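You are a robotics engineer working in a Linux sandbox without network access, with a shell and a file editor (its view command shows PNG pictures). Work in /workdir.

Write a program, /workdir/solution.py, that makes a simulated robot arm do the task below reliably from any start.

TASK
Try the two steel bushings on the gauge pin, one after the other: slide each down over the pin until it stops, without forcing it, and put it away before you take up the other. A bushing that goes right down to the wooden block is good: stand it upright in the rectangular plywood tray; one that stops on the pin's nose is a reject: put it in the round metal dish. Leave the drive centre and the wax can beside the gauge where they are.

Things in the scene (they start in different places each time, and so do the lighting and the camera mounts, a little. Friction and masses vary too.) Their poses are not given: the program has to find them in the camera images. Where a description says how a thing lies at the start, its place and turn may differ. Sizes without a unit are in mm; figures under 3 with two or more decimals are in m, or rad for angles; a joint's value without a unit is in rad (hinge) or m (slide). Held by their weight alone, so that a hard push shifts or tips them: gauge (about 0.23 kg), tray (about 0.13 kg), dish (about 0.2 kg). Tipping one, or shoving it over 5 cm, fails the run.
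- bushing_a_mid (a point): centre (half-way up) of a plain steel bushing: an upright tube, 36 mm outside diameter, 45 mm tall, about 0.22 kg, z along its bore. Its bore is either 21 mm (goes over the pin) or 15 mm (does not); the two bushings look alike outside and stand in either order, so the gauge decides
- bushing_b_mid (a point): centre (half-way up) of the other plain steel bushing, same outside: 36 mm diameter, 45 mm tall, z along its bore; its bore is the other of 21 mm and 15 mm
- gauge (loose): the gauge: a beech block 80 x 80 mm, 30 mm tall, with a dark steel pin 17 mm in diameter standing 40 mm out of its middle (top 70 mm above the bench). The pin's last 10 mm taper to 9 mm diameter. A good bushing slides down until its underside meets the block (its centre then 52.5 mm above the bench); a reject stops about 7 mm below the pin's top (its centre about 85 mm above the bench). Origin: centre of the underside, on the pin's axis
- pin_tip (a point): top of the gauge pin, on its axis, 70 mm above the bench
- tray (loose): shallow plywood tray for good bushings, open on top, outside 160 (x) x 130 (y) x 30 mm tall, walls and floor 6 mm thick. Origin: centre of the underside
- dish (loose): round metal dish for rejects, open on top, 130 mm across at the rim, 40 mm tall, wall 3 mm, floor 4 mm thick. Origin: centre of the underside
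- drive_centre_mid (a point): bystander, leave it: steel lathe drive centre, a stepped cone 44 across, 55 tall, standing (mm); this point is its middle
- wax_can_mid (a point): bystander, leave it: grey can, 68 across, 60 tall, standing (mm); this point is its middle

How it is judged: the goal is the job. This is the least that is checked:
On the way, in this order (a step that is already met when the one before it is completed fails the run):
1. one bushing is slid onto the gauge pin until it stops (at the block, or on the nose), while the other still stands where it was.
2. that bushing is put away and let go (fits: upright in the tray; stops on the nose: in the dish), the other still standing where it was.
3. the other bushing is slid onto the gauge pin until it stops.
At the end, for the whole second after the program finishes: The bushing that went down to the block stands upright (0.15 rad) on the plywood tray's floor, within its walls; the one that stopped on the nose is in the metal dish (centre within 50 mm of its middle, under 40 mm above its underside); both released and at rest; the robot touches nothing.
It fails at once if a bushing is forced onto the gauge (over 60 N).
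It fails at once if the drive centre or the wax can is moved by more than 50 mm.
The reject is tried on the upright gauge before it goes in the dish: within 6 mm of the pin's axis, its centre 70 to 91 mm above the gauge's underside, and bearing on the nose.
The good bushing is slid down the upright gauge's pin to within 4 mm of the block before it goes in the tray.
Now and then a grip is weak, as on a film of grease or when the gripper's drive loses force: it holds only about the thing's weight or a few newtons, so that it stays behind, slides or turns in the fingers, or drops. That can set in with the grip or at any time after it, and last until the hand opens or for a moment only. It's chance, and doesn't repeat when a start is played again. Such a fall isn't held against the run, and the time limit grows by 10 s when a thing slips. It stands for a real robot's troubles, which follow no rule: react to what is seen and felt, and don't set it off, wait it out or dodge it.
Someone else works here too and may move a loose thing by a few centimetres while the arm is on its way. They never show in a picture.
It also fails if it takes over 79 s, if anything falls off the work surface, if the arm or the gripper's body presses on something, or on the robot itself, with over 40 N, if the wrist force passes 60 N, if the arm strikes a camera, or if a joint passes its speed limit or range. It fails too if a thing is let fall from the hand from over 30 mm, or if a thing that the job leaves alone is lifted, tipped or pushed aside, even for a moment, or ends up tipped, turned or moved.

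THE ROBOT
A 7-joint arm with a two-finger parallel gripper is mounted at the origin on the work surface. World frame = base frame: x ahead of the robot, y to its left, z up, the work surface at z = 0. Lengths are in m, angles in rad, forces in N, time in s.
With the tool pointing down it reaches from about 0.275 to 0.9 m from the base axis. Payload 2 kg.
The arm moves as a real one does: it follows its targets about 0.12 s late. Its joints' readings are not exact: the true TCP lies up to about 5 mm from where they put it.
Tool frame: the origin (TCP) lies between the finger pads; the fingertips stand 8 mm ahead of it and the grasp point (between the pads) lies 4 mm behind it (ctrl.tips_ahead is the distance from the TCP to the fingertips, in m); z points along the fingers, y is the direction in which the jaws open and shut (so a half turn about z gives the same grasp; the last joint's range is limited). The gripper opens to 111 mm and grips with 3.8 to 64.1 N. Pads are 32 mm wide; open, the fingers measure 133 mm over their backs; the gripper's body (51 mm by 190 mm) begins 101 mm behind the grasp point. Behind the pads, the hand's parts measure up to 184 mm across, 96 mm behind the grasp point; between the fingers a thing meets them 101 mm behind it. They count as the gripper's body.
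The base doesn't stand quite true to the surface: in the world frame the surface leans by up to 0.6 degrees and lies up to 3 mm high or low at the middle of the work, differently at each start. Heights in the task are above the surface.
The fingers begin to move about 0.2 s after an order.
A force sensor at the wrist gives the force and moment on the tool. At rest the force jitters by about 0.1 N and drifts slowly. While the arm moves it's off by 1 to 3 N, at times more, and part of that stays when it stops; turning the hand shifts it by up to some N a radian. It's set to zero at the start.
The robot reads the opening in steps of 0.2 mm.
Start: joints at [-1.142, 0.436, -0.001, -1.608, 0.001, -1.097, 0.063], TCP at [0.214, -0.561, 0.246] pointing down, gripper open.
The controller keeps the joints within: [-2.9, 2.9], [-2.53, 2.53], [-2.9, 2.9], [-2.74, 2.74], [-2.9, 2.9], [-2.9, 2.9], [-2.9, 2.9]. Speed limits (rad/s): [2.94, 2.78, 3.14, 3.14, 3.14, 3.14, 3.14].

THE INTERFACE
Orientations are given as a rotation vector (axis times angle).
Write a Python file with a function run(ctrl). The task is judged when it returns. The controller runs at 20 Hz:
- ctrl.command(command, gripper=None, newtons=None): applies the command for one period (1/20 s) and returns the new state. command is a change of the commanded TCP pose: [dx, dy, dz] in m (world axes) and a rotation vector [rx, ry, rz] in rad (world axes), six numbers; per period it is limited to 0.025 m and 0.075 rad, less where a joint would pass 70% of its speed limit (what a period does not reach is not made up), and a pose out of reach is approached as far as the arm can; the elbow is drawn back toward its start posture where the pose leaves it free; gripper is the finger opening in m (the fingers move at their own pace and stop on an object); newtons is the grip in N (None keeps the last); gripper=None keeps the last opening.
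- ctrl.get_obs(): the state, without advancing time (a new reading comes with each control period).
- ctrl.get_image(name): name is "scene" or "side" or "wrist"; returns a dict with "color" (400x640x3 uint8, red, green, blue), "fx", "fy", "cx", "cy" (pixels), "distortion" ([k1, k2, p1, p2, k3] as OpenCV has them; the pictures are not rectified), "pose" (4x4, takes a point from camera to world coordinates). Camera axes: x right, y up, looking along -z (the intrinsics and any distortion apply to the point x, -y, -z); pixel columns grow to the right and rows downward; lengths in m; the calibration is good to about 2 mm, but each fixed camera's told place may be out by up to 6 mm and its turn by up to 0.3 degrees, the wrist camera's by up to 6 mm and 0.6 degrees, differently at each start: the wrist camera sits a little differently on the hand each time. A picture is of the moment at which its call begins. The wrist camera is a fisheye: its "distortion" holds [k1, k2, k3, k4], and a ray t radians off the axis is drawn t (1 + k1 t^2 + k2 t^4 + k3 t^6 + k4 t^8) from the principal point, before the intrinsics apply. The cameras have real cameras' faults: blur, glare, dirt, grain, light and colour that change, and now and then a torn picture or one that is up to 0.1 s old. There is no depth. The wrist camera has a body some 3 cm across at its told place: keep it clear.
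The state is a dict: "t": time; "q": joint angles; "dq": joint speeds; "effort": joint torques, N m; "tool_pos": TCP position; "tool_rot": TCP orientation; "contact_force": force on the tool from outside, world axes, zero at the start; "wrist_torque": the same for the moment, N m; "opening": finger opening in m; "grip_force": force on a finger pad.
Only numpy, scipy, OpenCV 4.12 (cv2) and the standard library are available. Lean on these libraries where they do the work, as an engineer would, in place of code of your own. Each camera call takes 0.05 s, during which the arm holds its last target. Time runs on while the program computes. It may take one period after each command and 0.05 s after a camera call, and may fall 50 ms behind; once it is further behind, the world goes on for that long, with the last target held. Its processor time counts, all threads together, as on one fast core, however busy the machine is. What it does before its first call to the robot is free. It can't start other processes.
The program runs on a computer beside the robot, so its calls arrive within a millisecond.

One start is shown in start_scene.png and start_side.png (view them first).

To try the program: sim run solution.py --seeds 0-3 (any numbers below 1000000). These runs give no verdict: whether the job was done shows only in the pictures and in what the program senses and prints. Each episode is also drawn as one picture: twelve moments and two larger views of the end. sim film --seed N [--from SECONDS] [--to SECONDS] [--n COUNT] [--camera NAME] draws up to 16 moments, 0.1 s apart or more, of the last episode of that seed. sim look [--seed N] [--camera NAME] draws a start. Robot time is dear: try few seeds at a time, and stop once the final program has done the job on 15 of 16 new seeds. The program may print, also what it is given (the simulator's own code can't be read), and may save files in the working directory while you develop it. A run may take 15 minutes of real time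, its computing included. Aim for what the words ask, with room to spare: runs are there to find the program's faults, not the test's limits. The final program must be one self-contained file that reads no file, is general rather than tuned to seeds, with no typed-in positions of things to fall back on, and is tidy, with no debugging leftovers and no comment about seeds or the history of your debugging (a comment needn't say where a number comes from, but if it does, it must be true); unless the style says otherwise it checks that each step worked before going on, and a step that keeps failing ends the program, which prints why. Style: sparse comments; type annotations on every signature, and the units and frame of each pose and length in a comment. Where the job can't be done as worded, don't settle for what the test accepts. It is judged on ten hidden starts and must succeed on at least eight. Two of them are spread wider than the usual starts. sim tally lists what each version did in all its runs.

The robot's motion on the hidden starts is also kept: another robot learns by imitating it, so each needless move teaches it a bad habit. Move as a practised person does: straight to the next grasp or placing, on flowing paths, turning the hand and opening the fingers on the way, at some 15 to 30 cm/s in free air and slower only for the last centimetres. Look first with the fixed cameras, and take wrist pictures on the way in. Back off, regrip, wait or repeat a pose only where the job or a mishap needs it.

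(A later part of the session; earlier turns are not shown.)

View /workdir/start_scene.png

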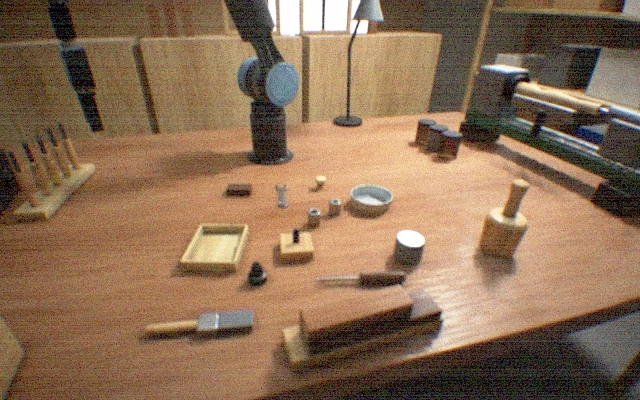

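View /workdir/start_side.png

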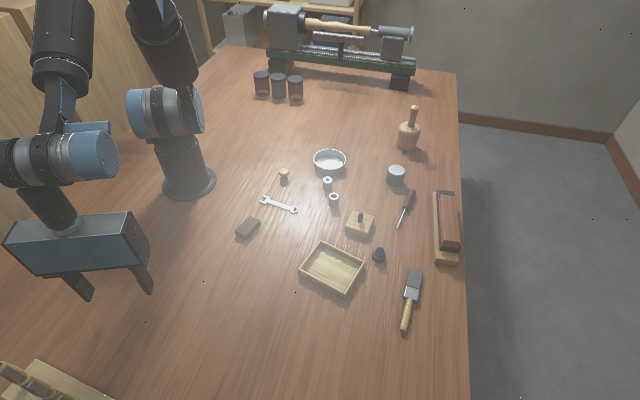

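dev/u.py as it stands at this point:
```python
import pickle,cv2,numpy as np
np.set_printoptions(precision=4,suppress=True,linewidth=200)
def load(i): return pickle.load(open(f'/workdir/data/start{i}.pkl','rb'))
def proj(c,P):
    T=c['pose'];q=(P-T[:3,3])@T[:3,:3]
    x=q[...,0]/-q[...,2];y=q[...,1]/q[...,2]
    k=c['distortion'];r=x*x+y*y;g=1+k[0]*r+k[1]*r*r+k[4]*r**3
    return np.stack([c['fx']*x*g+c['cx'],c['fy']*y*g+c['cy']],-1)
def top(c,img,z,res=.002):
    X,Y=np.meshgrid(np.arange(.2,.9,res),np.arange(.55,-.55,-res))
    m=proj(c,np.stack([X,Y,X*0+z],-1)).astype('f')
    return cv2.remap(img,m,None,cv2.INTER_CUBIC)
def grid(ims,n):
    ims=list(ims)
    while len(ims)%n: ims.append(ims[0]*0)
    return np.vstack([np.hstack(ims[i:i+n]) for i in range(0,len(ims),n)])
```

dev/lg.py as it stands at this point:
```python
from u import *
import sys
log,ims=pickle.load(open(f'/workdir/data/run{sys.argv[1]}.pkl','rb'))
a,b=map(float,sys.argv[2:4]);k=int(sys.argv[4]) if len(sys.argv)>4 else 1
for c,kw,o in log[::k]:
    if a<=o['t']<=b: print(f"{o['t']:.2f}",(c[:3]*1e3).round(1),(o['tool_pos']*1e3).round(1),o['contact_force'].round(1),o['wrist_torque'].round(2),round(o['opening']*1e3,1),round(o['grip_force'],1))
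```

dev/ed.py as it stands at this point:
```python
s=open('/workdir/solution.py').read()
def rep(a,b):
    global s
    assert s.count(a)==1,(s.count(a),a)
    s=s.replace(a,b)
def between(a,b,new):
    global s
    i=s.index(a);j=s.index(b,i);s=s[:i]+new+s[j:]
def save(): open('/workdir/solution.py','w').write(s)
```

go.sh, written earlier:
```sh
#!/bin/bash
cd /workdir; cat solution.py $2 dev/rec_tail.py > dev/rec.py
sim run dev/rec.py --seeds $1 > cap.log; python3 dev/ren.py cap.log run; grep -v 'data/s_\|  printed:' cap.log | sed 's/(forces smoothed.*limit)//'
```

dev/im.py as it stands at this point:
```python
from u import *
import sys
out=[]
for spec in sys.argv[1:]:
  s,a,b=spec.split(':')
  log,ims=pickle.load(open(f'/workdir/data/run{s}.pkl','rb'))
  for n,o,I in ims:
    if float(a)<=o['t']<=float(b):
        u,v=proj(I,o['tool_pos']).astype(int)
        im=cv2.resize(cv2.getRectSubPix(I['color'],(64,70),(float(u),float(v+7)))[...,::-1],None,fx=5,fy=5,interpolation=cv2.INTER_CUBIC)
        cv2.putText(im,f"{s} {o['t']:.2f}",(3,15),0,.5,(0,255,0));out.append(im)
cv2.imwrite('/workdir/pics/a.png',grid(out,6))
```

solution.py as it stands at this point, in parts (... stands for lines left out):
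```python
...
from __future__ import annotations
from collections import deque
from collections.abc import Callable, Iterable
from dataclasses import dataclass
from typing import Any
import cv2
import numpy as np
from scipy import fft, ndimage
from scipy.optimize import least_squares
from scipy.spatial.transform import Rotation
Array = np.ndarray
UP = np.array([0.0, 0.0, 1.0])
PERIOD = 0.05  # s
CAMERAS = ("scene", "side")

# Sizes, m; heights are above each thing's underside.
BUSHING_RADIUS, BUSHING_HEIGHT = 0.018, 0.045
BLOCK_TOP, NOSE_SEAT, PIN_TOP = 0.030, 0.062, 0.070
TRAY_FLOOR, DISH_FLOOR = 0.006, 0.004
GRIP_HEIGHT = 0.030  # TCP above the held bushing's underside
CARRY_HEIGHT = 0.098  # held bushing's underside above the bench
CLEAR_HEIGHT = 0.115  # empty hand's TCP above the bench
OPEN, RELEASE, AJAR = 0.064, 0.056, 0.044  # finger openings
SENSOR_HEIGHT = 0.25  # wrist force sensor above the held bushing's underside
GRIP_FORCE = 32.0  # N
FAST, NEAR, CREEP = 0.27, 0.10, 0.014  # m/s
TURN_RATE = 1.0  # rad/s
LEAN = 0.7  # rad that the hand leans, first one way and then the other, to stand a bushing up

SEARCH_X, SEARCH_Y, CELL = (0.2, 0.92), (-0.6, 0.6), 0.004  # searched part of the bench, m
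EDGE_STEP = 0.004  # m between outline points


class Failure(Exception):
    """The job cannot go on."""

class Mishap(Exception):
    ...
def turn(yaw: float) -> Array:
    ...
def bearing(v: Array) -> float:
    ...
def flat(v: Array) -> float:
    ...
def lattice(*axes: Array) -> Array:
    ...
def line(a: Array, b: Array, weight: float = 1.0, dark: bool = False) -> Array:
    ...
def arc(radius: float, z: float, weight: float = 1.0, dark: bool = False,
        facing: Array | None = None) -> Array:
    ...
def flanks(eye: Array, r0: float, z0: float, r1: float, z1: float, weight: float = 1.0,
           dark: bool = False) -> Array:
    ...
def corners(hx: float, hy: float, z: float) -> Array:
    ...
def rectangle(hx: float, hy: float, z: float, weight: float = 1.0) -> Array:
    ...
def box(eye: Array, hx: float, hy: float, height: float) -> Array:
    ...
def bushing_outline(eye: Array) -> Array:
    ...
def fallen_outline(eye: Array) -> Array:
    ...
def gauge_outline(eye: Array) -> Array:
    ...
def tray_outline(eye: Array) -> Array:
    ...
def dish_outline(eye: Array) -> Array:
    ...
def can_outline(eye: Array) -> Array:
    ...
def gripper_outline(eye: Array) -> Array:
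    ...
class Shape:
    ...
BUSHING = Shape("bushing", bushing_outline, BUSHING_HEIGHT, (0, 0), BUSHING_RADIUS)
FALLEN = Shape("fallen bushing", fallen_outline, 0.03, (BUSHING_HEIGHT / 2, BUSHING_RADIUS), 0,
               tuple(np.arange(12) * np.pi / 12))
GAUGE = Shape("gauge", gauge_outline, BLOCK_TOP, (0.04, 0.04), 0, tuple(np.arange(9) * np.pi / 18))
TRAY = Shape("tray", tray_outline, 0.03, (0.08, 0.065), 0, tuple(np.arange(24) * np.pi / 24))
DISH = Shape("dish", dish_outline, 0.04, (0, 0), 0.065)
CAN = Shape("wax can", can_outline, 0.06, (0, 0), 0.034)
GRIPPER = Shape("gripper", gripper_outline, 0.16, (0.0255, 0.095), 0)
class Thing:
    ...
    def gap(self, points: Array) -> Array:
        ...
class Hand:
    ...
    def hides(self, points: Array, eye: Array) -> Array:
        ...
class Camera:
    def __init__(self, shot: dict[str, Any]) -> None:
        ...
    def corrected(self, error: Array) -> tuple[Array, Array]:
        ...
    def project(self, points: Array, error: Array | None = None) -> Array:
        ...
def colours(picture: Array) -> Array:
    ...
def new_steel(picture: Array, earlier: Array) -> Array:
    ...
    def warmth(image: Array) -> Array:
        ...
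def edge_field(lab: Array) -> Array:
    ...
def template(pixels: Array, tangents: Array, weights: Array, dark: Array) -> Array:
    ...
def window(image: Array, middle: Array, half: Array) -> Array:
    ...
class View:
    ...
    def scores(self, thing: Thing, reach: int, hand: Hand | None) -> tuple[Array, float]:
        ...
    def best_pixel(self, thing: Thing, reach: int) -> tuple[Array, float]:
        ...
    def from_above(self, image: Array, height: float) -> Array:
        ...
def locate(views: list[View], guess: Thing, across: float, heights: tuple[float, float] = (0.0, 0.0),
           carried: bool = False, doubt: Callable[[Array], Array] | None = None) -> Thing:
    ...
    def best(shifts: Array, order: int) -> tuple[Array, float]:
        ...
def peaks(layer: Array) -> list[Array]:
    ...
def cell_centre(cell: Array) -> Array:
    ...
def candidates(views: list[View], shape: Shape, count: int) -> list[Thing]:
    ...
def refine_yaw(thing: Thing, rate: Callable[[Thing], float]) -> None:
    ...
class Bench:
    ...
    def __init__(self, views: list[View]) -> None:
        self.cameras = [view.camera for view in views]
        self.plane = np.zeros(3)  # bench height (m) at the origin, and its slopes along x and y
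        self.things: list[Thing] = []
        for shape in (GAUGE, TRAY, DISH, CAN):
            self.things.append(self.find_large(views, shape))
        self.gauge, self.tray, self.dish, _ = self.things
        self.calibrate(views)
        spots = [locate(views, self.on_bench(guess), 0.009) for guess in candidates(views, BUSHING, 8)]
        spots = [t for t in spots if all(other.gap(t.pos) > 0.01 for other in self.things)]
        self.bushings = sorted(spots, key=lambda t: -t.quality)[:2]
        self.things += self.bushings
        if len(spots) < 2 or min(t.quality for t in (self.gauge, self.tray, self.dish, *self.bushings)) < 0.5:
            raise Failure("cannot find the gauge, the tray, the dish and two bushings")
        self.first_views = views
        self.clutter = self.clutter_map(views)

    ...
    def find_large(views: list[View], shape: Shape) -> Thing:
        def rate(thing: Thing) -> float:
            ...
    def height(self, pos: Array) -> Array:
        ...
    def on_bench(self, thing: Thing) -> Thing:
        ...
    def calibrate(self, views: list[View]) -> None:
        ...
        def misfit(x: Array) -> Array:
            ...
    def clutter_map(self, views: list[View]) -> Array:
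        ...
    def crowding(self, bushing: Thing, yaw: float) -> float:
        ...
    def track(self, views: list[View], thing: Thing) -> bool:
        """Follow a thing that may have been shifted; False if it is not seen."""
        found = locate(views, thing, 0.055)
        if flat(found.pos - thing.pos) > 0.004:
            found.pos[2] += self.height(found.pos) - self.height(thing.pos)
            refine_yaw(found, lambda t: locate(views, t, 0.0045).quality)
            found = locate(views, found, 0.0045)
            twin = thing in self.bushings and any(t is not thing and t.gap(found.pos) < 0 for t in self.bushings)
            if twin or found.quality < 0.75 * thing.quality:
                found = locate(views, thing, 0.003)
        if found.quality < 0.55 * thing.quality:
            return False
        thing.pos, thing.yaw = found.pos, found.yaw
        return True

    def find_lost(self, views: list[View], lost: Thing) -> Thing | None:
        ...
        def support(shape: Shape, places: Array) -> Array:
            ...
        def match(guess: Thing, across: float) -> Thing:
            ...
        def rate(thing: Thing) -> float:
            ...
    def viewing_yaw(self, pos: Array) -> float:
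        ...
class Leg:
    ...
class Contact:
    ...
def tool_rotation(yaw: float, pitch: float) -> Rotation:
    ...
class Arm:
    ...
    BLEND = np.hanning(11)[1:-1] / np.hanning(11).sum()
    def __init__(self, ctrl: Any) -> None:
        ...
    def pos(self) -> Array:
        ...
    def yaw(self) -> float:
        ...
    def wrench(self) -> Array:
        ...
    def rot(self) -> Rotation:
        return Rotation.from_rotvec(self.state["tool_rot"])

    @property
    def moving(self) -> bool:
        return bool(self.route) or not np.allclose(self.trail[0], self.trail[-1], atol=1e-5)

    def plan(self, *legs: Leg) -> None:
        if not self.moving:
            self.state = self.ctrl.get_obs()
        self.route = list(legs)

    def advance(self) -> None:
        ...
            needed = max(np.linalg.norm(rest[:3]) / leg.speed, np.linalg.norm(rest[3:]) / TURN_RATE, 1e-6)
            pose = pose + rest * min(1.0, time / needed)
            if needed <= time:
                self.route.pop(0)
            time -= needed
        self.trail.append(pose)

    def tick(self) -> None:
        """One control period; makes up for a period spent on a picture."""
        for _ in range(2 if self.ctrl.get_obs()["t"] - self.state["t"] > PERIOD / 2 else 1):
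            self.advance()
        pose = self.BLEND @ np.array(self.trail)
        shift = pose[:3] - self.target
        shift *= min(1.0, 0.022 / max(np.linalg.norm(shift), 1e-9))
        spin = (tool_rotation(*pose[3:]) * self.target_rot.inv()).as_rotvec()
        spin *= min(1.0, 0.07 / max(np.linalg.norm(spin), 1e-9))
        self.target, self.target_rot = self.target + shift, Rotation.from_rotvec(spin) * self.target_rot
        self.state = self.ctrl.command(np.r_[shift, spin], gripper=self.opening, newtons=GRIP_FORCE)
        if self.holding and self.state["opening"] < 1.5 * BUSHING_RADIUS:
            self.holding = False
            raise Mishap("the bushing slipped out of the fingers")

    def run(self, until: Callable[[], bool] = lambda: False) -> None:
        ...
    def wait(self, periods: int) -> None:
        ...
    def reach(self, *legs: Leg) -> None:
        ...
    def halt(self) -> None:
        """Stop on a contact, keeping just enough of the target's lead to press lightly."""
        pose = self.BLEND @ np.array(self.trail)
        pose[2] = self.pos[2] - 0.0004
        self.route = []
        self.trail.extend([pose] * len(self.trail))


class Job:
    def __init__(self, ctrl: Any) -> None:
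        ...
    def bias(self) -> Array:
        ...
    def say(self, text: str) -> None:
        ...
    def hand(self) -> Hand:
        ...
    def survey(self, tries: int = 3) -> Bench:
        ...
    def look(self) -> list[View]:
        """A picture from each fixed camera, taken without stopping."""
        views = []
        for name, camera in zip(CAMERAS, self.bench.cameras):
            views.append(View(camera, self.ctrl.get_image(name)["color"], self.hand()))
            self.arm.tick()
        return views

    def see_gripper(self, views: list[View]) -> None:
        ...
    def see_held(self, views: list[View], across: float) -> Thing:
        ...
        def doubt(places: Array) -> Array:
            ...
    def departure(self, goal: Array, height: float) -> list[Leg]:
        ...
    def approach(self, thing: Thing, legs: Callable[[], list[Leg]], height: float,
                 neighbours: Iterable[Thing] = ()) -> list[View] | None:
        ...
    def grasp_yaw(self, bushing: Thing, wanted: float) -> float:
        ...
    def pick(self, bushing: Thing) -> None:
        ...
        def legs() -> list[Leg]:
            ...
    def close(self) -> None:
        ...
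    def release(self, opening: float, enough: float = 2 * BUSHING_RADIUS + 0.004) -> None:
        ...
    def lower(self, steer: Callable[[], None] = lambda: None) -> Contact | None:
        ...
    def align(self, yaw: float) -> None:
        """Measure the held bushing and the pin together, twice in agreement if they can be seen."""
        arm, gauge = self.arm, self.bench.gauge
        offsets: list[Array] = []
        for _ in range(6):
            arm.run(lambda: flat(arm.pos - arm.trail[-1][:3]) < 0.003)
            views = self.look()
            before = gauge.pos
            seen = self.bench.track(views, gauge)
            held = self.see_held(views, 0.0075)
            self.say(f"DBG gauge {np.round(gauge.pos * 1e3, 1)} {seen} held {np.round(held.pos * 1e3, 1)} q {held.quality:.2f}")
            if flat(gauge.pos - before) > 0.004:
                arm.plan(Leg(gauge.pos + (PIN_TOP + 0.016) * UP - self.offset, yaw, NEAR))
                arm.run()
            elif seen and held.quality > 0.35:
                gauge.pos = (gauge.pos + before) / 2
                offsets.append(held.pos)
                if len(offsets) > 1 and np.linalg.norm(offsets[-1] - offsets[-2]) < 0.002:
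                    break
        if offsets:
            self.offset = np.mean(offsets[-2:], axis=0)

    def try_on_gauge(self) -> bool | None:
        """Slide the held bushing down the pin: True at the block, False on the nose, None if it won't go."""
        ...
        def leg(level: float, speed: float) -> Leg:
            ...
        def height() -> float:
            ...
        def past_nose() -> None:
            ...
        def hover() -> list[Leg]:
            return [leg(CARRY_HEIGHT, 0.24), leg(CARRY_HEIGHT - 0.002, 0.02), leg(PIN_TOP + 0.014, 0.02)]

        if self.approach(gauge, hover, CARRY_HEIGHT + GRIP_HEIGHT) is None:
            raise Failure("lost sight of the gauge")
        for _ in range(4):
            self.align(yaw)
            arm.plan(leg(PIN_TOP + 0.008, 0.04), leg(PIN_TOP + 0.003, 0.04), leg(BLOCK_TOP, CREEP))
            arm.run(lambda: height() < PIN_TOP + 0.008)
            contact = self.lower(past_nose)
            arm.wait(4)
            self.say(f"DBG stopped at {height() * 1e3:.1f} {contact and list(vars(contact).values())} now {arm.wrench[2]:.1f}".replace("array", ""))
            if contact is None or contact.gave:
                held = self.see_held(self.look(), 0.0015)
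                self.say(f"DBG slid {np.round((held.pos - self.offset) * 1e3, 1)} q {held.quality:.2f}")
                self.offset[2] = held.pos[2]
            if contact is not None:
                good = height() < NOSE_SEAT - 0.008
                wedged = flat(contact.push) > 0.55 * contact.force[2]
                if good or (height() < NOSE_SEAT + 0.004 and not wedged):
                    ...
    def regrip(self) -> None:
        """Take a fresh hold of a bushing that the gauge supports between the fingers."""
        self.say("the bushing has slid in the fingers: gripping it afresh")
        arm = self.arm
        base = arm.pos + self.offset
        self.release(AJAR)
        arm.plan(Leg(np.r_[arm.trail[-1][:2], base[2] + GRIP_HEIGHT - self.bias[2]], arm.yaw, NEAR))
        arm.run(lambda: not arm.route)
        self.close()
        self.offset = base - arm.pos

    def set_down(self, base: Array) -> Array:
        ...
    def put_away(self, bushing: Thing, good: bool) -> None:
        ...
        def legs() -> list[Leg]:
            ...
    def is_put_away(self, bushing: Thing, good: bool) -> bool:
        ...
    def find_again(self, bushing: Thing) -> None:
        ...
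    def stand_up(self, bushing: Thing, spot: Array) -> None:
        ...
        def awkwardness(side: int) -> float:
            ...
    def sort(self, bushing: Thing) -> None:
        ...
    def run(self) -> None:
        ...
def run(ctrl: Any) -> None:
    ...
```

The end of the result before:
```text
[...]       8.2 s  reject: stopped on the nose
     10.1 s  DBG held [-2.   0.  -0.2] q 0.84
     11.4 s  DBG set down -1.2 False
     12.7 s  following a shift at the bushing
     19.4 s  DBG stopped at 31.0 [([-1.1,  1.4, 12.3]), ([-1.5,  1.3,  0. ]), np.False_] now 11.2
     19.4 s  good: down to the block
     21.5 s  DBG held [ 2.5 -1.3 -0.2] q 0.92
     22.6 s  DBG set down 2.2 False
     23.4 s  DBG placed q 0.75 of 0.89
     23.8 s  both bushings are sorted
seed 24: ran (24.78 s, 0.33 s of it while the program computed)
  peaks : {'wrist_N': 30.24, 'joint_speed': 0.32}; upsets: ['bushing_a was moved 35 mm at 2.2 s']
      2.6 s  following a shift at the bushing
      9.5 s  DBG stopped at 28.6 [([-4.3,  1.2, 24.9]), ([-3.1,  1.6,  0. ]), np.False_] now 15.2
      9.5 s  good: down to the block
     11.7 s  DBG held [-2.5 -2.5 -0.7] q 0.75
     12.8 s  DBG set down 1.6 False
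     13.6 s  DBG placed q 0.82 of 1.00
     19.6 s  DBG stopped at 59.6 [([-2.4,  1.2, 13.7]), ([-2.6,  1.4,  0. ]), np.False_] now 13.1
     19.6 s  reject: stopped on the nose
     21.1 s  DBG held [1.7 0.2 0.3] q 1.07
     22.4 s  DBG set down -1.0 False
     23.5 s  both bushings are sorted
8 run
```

```bash
cd /workdir; cat > dev/prof.py <<'E'
from u import *
import sys
rows=[]
for s in sys.argv[1:]:
    log,ims=pickle.load(open(f'/workdir/data/run{s}.pkl','rb'))
    t=np.array([l[2]['t'] for l in log]);P=np.array([l[2]['tool_pos'] for l in log])
    v=np.linalg.norm(np.diff(P,axis=0),axis=1)/np.diff(t)
    im=np.full((330,1800,3),255,'u1');X=lambda t:(t*66).astype(int)
    for k in range(28): cv2.line(im,(k*66,0),(k*66,330),(220,220,220));cv2.putText(im,str(k),(k*66,12),0,.4,(0,0,0))
    for k in range(4): cv2.line(im,(0,320-k*100),(1800,320-k*100),(220,220,220))
    def pl(t,y,c): cv2.polylines(im,[np.c_[X(t),(320-y).astype(int)].astype('i4')],False,c,1,cv2.LINE_AA)
    pl(t[1:],v*1000,(255,0,0));pl(t,P[:,2]*1000,(0,140,0));pl(t,np.array([l[2]['grip_force'] for l in log])*3,(0,0,255))
    rows.append(im)
cv2.imwrite('/workdir/pics/a.png',np.vstack(rows))
E
python3 dev/prof.py 19 21 22 24; python3 dev/lg.py 22 20.0 22.0 2
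```

View /workdir/pics/a.png

```text
20.08 [ 0.   0.  -0.7] [559.1 -29.8  88.4] [-1.1 -0.3  1.3] [ 0.04  0.14 -0.02] 34.4 26.2
20.18 [ 0.   0.  -0.7] [559.3 -30.2  87.3] [-1.2 -0.7  2.3] [-0.14  0.26 -0.01] 34.4 26.2
20.28 [ 0.   0.  -0.7] [559.4 -30.2  86. ] [-1.3 -0.6  3. ] [-0.14  0.24 -0.  ] 34.4 26.2
20.38 [ 0.   0.  -0.7] [559.3 -30.1  84.4] [-1.  -0.8  3.3] [-0.15  0.22 -0.  ] 34.4 26.2
20.48 [ 0.   0.  -0.7] [559.2 -30.   82.9] [-1.3 -0.7  6.6] [-0.2   0.33 -0.01] 34.4 32.0
20.58 [-0.   0.   1.9] [559.3 -30.1  82.2] [-3.2  0.6 20. ] [ 0.17  0.82 -0.02] 34.4 32.0
20.68 [0. 0. 0.] [559.3 -30.1  82.1] [-3.   0.6 16.8] [ 0.12  0.78 -0.02] 34.4 32.0
20.83 [0. 0. 0.] [559.3 -30.1  82.2] [-2.7  0.1 14.7] [ 0.06  0.69 -0.02] 34.4 32.0
20.98 [0. 0. 0.] [559.3 -30.1  82.2] [-2.7  0.1 15.4] [ 0.07  0.71 -0.01] 34.4 32.0
21.08 [0. 0. 0.] [559.3 -30.1  82.2] [-2.9  0.4 15.8] [ 0.08  0.72 -0.02] 34.4 32.0
21.18 [0. 0. 0.] [559.4 -30.   82. ] [ 0.5 -0.4  0.5] [-0.02 -0.06  0.  ] 39.6 0.0
21.28 [0.  0.  0.1] [559.3 -29.7  81.8] [ 0.1 -0.2  0.2] [ 0.01 -0.02 -0.  ] 43.4 0.0
21.38 [0.  0.  0.8] [559.3 -29.7  81.7] [-0.1 -0.2  0.3] [ 0.   -0.01 -0.01] 44.0 0.0
21.48 [0.  0.  1.3] [558.7 -29.8  82.4] [ 0.3 -0.2  0. ] [-0.   -0.01 -0.01] 44.0 0.0
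21.58 [0. 0. 1.] [558.  -29.8  84.7] [-0.2 -0.2 -0.2] [0.   0.01 0.01] 37.6 0.0
21.68 [0.  0.  0.4] [558.5 -29.8  87.8] [-0.2 -0.4 -2.3] [-0.    0.01 -0.01] 34.4 31.9
21.78 [-0.   0.   1.9] [558.9 -29.8  89.6] [ 0.2 -0.4 -2.1] [ 0.01 -0.02 -0.01] 34.4 31.9
21.88 [-0.   0.8  5. ] [558.5 -29.8  91.7] [ 0.2 -0.4 -2.8] [ 0.01 -0.01 -0.01] 34.4 31.9
21.98 [-0.2  4.   6.5] [557.9 -29.3  98.6] [-0.1 -0.8 -3.6] [-0.08  0.01 -0.01] 34.4 31.9
```

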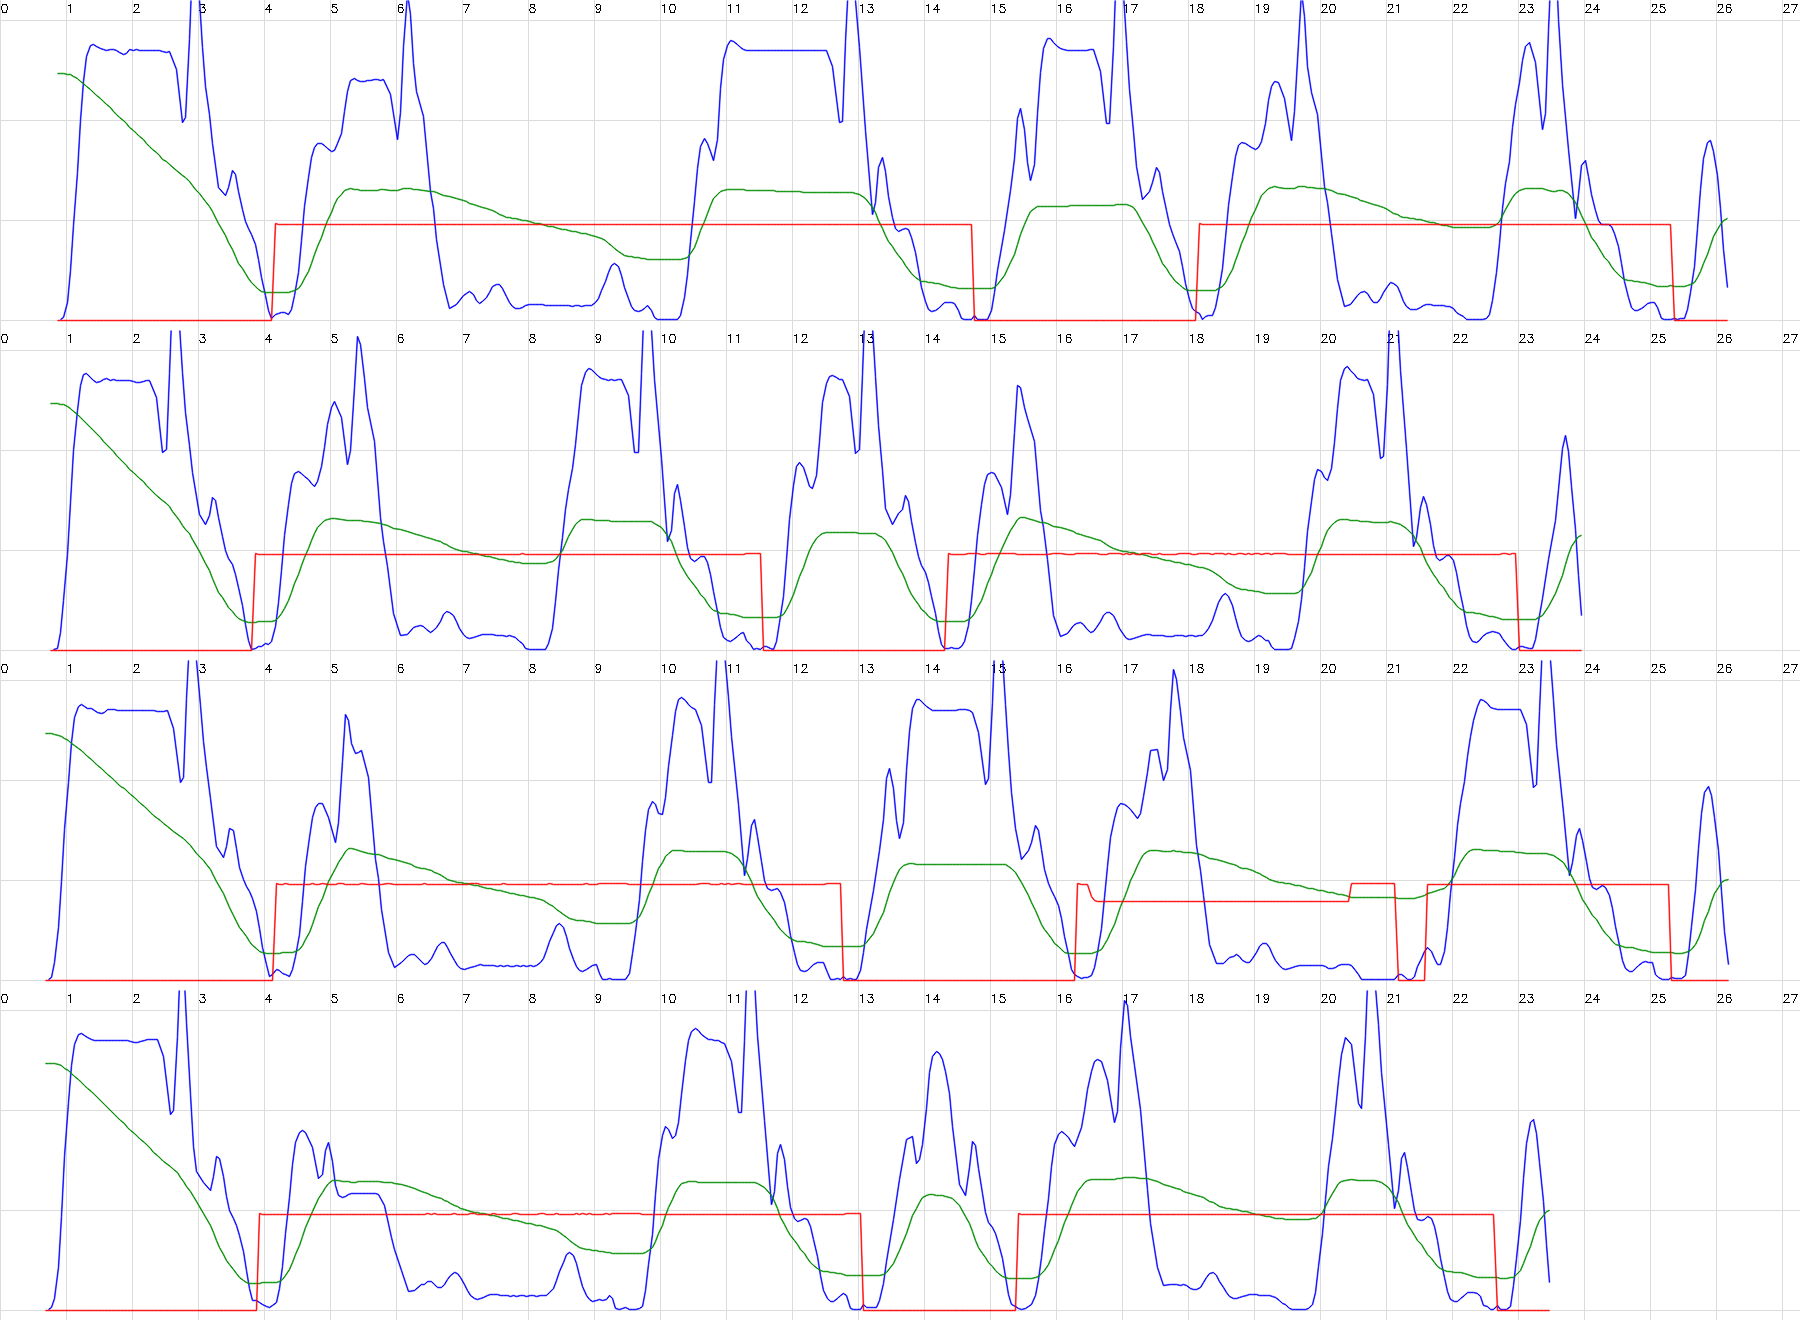

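```bash
cd /workdir/dev; python3 - <<'E'
from ed import *
rep("0.030, 0.062, 0.070","0.030, 0.061, 0.070")
rep("height() < NOSE_SEAT + 0.004 and","height() < NOSE_SEAT + 0.0045 and")
rep("0.27, 0.10, 0.014","0.25, 0.10, 0.014")
rep("(0.2, 0.92), (-0.6, 0.6)","(0.2, 1.0), (-0.6, 0.6)")
rep('''    def tick(self) -> None:
        """One control period; makes up for a period spent on a picture."""
''','''    def tick(self, lead: float = 0.0) -> None:
        """One control period, aimed `lead` periods ahead; makes up for a period spent on a picture."""
''')
rep('''        pose = self.BLEND @ np.array(self.trail)
        shift =''','''        pose = self.BLEND @ np.array(self.trail) + lead * self.pace
        shift =''')
rep('''    def plan(self''','''    @property
    def pace(self) -> Array:
        """Change of the pose per period."""
        return self.BLEND @ np.gradient(np.array(self.trail), axis=0)

    def plan(self''')
rep('''            views.append(View(camera, self.ctrl.get_image(name)["color"], self.hand()))
''','''            if np.linalg.norm(self.arm.pace[:3]) > 0.17 * PERIOD:
                self.arm.tick(lead=0.5)
            views.append(View(camera, self.ctrl.get_image(name)["color"], self.hand()))
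''')
rep('''        arm.plan(Leg(np.r_[arm.trail[-1][:2], base[2] + GRIP_HEIGHT - self.bias[2]], arm.yaw, NEAR))
        arm.run(lambda: not arm.route)
''','''        grip = np.r_[arm.trail[-1][:2], base[2] + GRIP_HEIGHT - self.bias[2]]
        arm.plan(Leg(grip, arm.yaw, NEAR))
        arm.run(lambda: abs(arm.pos[2] - grip[2]) < 0.003)
''')
rep('''        if offsets:
            self.offset = np.mean(offsets[-2:], axis=0)
''','''        if offsets:
            self.offset = np.mean(offsets[-2:], axis=0)
        if flat(arm.pos - arm.target) > 0.0025:  # motion that the joints' speed limits held back
            arm.target[:2] = arm.pos[:2]
''')
between("        self.things: list[Thing] = []","        self.calibrate(views)",'''        self.gauge, self.tray, self.dish, can = (self.find_large(views, s) for s in (GAUGE, TRAY, DISH, CAN))
        self.things = [self.gauge, self.tray, self.dish] + ([can] if can.quality > 0.7 else [])
''')
rep('''        thing.pos, thing.yaw = found.pos, found.yaw
        return True
''','''        if thing.shape is GAUGE: self.dbg = round(found.quality / thing.quality, 2)  # DBG
        if found.quality > 0.7 * thing.quality:
            thing.pos, thing.yaw = found.pos, found.yaw
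        return found.quality > 0.55 * thing.quality
''')
rep('''        if found.quality < 0.55 * thing.quality:
            return False
''','')
rep("{seen} held","{self.bench.dbg} held")
save()
E
cd ..; cat > dev/bias.py <<'E'

_al=Job.align
def _align(self,yaw):
    _al(self,yaw)
    self.offset=self.offset+np.array([.004,-.003,0])*(1 if not hasattr(self,'k') else 0) if False else self.offset
_leg=Job.try_on_gauge
def _see(self,views,across,_s=Job.see_held):
    t=_s(self,views,across)
    if across>.005:
        k=getattr(self,'true',None)
        t=_s(self,views,across) if k is None else Thing(BUSHING,k,0,1.0)
        if k is None: self.true=t.pos.copy()
        t=Thing(BUSHING,self.true+np.array([.004,-.003,0]),0,1.0)
    return t
Job.see_held=_see
def _pick(self,b,_p=Job.pick):
    self.true=None;_p(self,b)
Job.pick=_pick
E
dev/go.sh 25,26 dev/bias.py | grep -v drawn
echo '["n==1 and e is not None and e[2]>0.0005", "n==2 and t>1.2", "n>=3 and t>1.9"]' > dev/inj.json; dev/go.sh 27,28 dev/inj.py | grep -v 'drawn\|DBG gauge'
```

```text
seed 25: ran (27.93 s, 0.53 s of it while the program computed)
  peaks : {'wrist_N': 23.25, 'joint_speed': 0.23}
      3.9 s  DBG picked [  1.    5.3 -30.3] bias [0.5 5.  0.5] yaw -70
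      6.6 s  DBG gauge [719.7  19.    0.1] 0.98 held [  4.2   1.  -30.8] q 1.00
      6.8 s  DBG gauge [719.7  19.    0.1] 0.98 held [  4.2   1.  -30.8] q 1.00
      8.9 s  DBG stopped at 56.0 [([-2.1, -0.4, 11.8]), ([-2.3, -0.2,  0. ]), np.True_] now 6.6
      9.1 s  DBG slid [-4.   3.3  1.3] q 0.51
      9.1 s  the bushing has slid in the fingers: gripping it afresh
     10.1 s  reject: stopped on the nose
     11.8 s  DBG held [-3.5  2.3  0.5] q 0.70
     13.1 s  DBG set down 0.6 False
     15.9 s  DBG picked [  0.4   6.3 -31.9] bias [ 0.5  6.  -1.3] yaw -70
     17.5 s  following a shift at the gauge
     18.2 s  DBG gauge [715.   20.2   0.1] 0.99 held [  2.9   3.3 -31.9] q 1.00
     18.4 s  DBG gauge [715.   20.2   0.1] 0.99 held [  2.9   3.3 -31.9] q 1.00
     21.7 s  DBG stopped at 29.0 [([-2.8,  2. , 19.3]), ([-3. ,  1.9,  0. ]), np.False_] now 8.7
     21.7 s  good: down to the block
     24.1 s  DBG held [-2.3 -0.7 -0.5] q 0.36
     25.4 s  DBG set down -0.1 False
     26.2 s  DBG placed q 0.46 of 0.83
     26.6 s  both bushings are sorted
seed 26: ran (25.56 s, 0.46 s of it while the program computed)
  peaks : {'wrist_N': 18.89, 'joint_speed': 0.21}
      4.7 s  DBG picked [  0.2   3.1 -28.3] bias [-0.5  3.   2. ] yaw -69
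      6.5 s  DBG gauge [625.7 104.5  -1.4] 0.98 held [  2.   -0.6 -28.1] q 1.00
      6.7 s  DBG gauge [625.7 104.5  -1.4] 0.99 held [  2.   -0.6 -28.1] q 1.00
      8.6 s  DBG stopped at 59.3 [([-1.9,  0.3, 10.7]), ([-1.7,  0.4,  0. ]), np.False_] now 10.0
      8.6 s  reject: stopped on the nose
     10.1 s  DBG held [-4.2  0.2  0. ] q 0.65
     11.6 s  DBG set down -3.0 False
     14.5 s  DBG picked [ -3.2   2.1 -28.8] bias [-3.5  2.2  1.5] yaw -69
     15.8 s  following a shift at the gauge
     16.5 s  DBG gauge [621.2 105.2  -1.3] 0.99 held [  1.5   1.1 -29.1] q 1.00
     16.7 s  DBG gauge [621.  105.5  -1.3] 0.98 held [  1.5   1.1 -29.1] q 1.00
     19.8 s  DBG stopped at 30.4 [([-1.5,  1. ,  9.3]), ([-1. ,  1.2,  0. ]), np.False_] now 9.7
     19.8 s  good: down to the block
     22.1 s  DBG held [-0.2  4.   0.5] q 0.98
     23.1 s  DBG set down 4.4 False
     23.9 s  DBG placed q 0.72 of 0.95
     24.3 s  both bushings are sorted
2 run
seed 27: ran (56.24 s, 1.09 s of it while the program computed)
  peaks : {'wrist_N': 31.04, 'joint_speed': 0.54}; upsets: ['bushing_a was moved 32 mm at 2.6 s']
      3.1 s  following a shift at the bushing
      4.8 s  DBG picked [ -2.1   1.7 -30. ] bias [-2.8  1.5  0.5] yaw -84
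     10.3 s  DBG stopped at 32.8 [([-1.7,  1.7, 11.7]), ([-1.2,  1. ,  0. ]), np.False_] now 8.1
     10.3 s  good: down to the block
    INJECT 10.65 [0.645, -0.12, 0.066]
     11.2 s  the bushing slipped out of the fingers
     11.9 s  DBG found bushing [ 639.6 -119.6   30.3] 0.00 q 1.00
     13.7 s  DBG picked [ -4.2   3.4 -31.7] bias [-4.   4.2 -1.3] yaw -64
    INJECT 14.9 [0.616, 0.008, 0.13]
     15.4 s  the bushing slipped out of the fingers
     16.4 s  DBG found fallen bushing [564.5 146.   -0.8] 2.24 q 0.50
    INJECT 23.43 [0.489, 0.061, 0.139]
     24.0 s  the bushing slipped out of the fingers
     25.0 s  DBG found fallen bushing [466.  -63.5  -1.7] 1.32 q 0.53
     38.4 s  DBG found bushing [419.5   9.3  -2.4] 1.32 q 0.77
     39.9 s  DBG picked [ -4.1   4.7 -31.8] bias [-4.   4.2 -1.3] yaw -74
     42.4 s  DBG held [-1.7 -4.2 -1.7] q 0.75
     43.2 s  DBG set down 6.2 False
     44.0 s  DBG placed q 0.81 of 0.77
     46.1 s  DBG picked [ -4.3   2.9 -32.2] bias [-4.5  2.7 -1.8] yaw -64
     50.7 s  DBG stopped at 58.9 [([-1.7,  0.9,  9.1]), ([-1.6,  1. ,  0. ]), np.False_] now 11.1
     50.7 s  reject: stopped on the nose
     52.5 s  DBG held [ 1.5 -0.3  0.3] q 1.08
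     53.9 s  DBG set down -0.8 False
     54.9 s  both bushings are sorted
seed 28: ran (34.88 s, 0.72 s of it while the program computed)
  peaks : {'wrist_N': 32.52, 'joint_speed': 0.23}
      4.5 s  DBG picked [ -1.7   7.4 -30.7] bias [-2.5  7.2 -0.8] yaw -50
      8.3 s  DBG stopped at 60.5 [([-2.4,  1.2, 10.5]), ([-2.5,  0.9,  0. ]), np.False_] now 12.7
      8.3 s  reject: stopped on the nose
    INJECT 8.64 [0.655, 0.086, 0.095]
      9.2 s  the bushing slipped out of the fingers
     10.2 s  DBG found bushing [551.2  14.    0.1] 0.00 q 0.98
     11.9 s  DBG picked [ -3.6   5.  -32. ] bias [-3.8  5.2 -2. ] yaw -70
     12.5 s  the bushing slipped out of the fingers
     13.2 s  DBG found bushing [541.5  10.8   0.1] 0.00 q 1.00
     14.6 s  DBG picked [ -3.3   5.4 -31.7] bias [-3.5  5.2 -1.8] yaw -70
     15.2 s  the bushing slipped out of the fingers
     15.9 s  DBG found bushing [540.   10.3   0.1] 0.00 q 0.99
     17.3 s  DBG picked [ -3.5   6.6 -31.8] bias [-3.5  6.5 -1.8] yaw -70
     19.5 s  DBG held [2.  1.  0.5] q 1.00
     20.8 s  DBG set down -1.1 False
     24.0 s  DBG picked [ -2.7   4.6 -31.5] bias [-2.8  4.5 -1.5] yaw -70
     29.2 s  DBG stopped at 30.0 [([-1.7,  0.3, 11.3]), ([-1.7,  0.4,  0. ]), np.False_] now 13.7
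     29.2 s  good: down to the block
     31.2 s  DBG held [ 0.  -1.3 -0.2] q 0.78
     32.4 s  DBG set down 1.0 False
     33.2 s  DBG placed q 0.69 of 0.94
     33.6 s  both bushings are sorted
2 run
```

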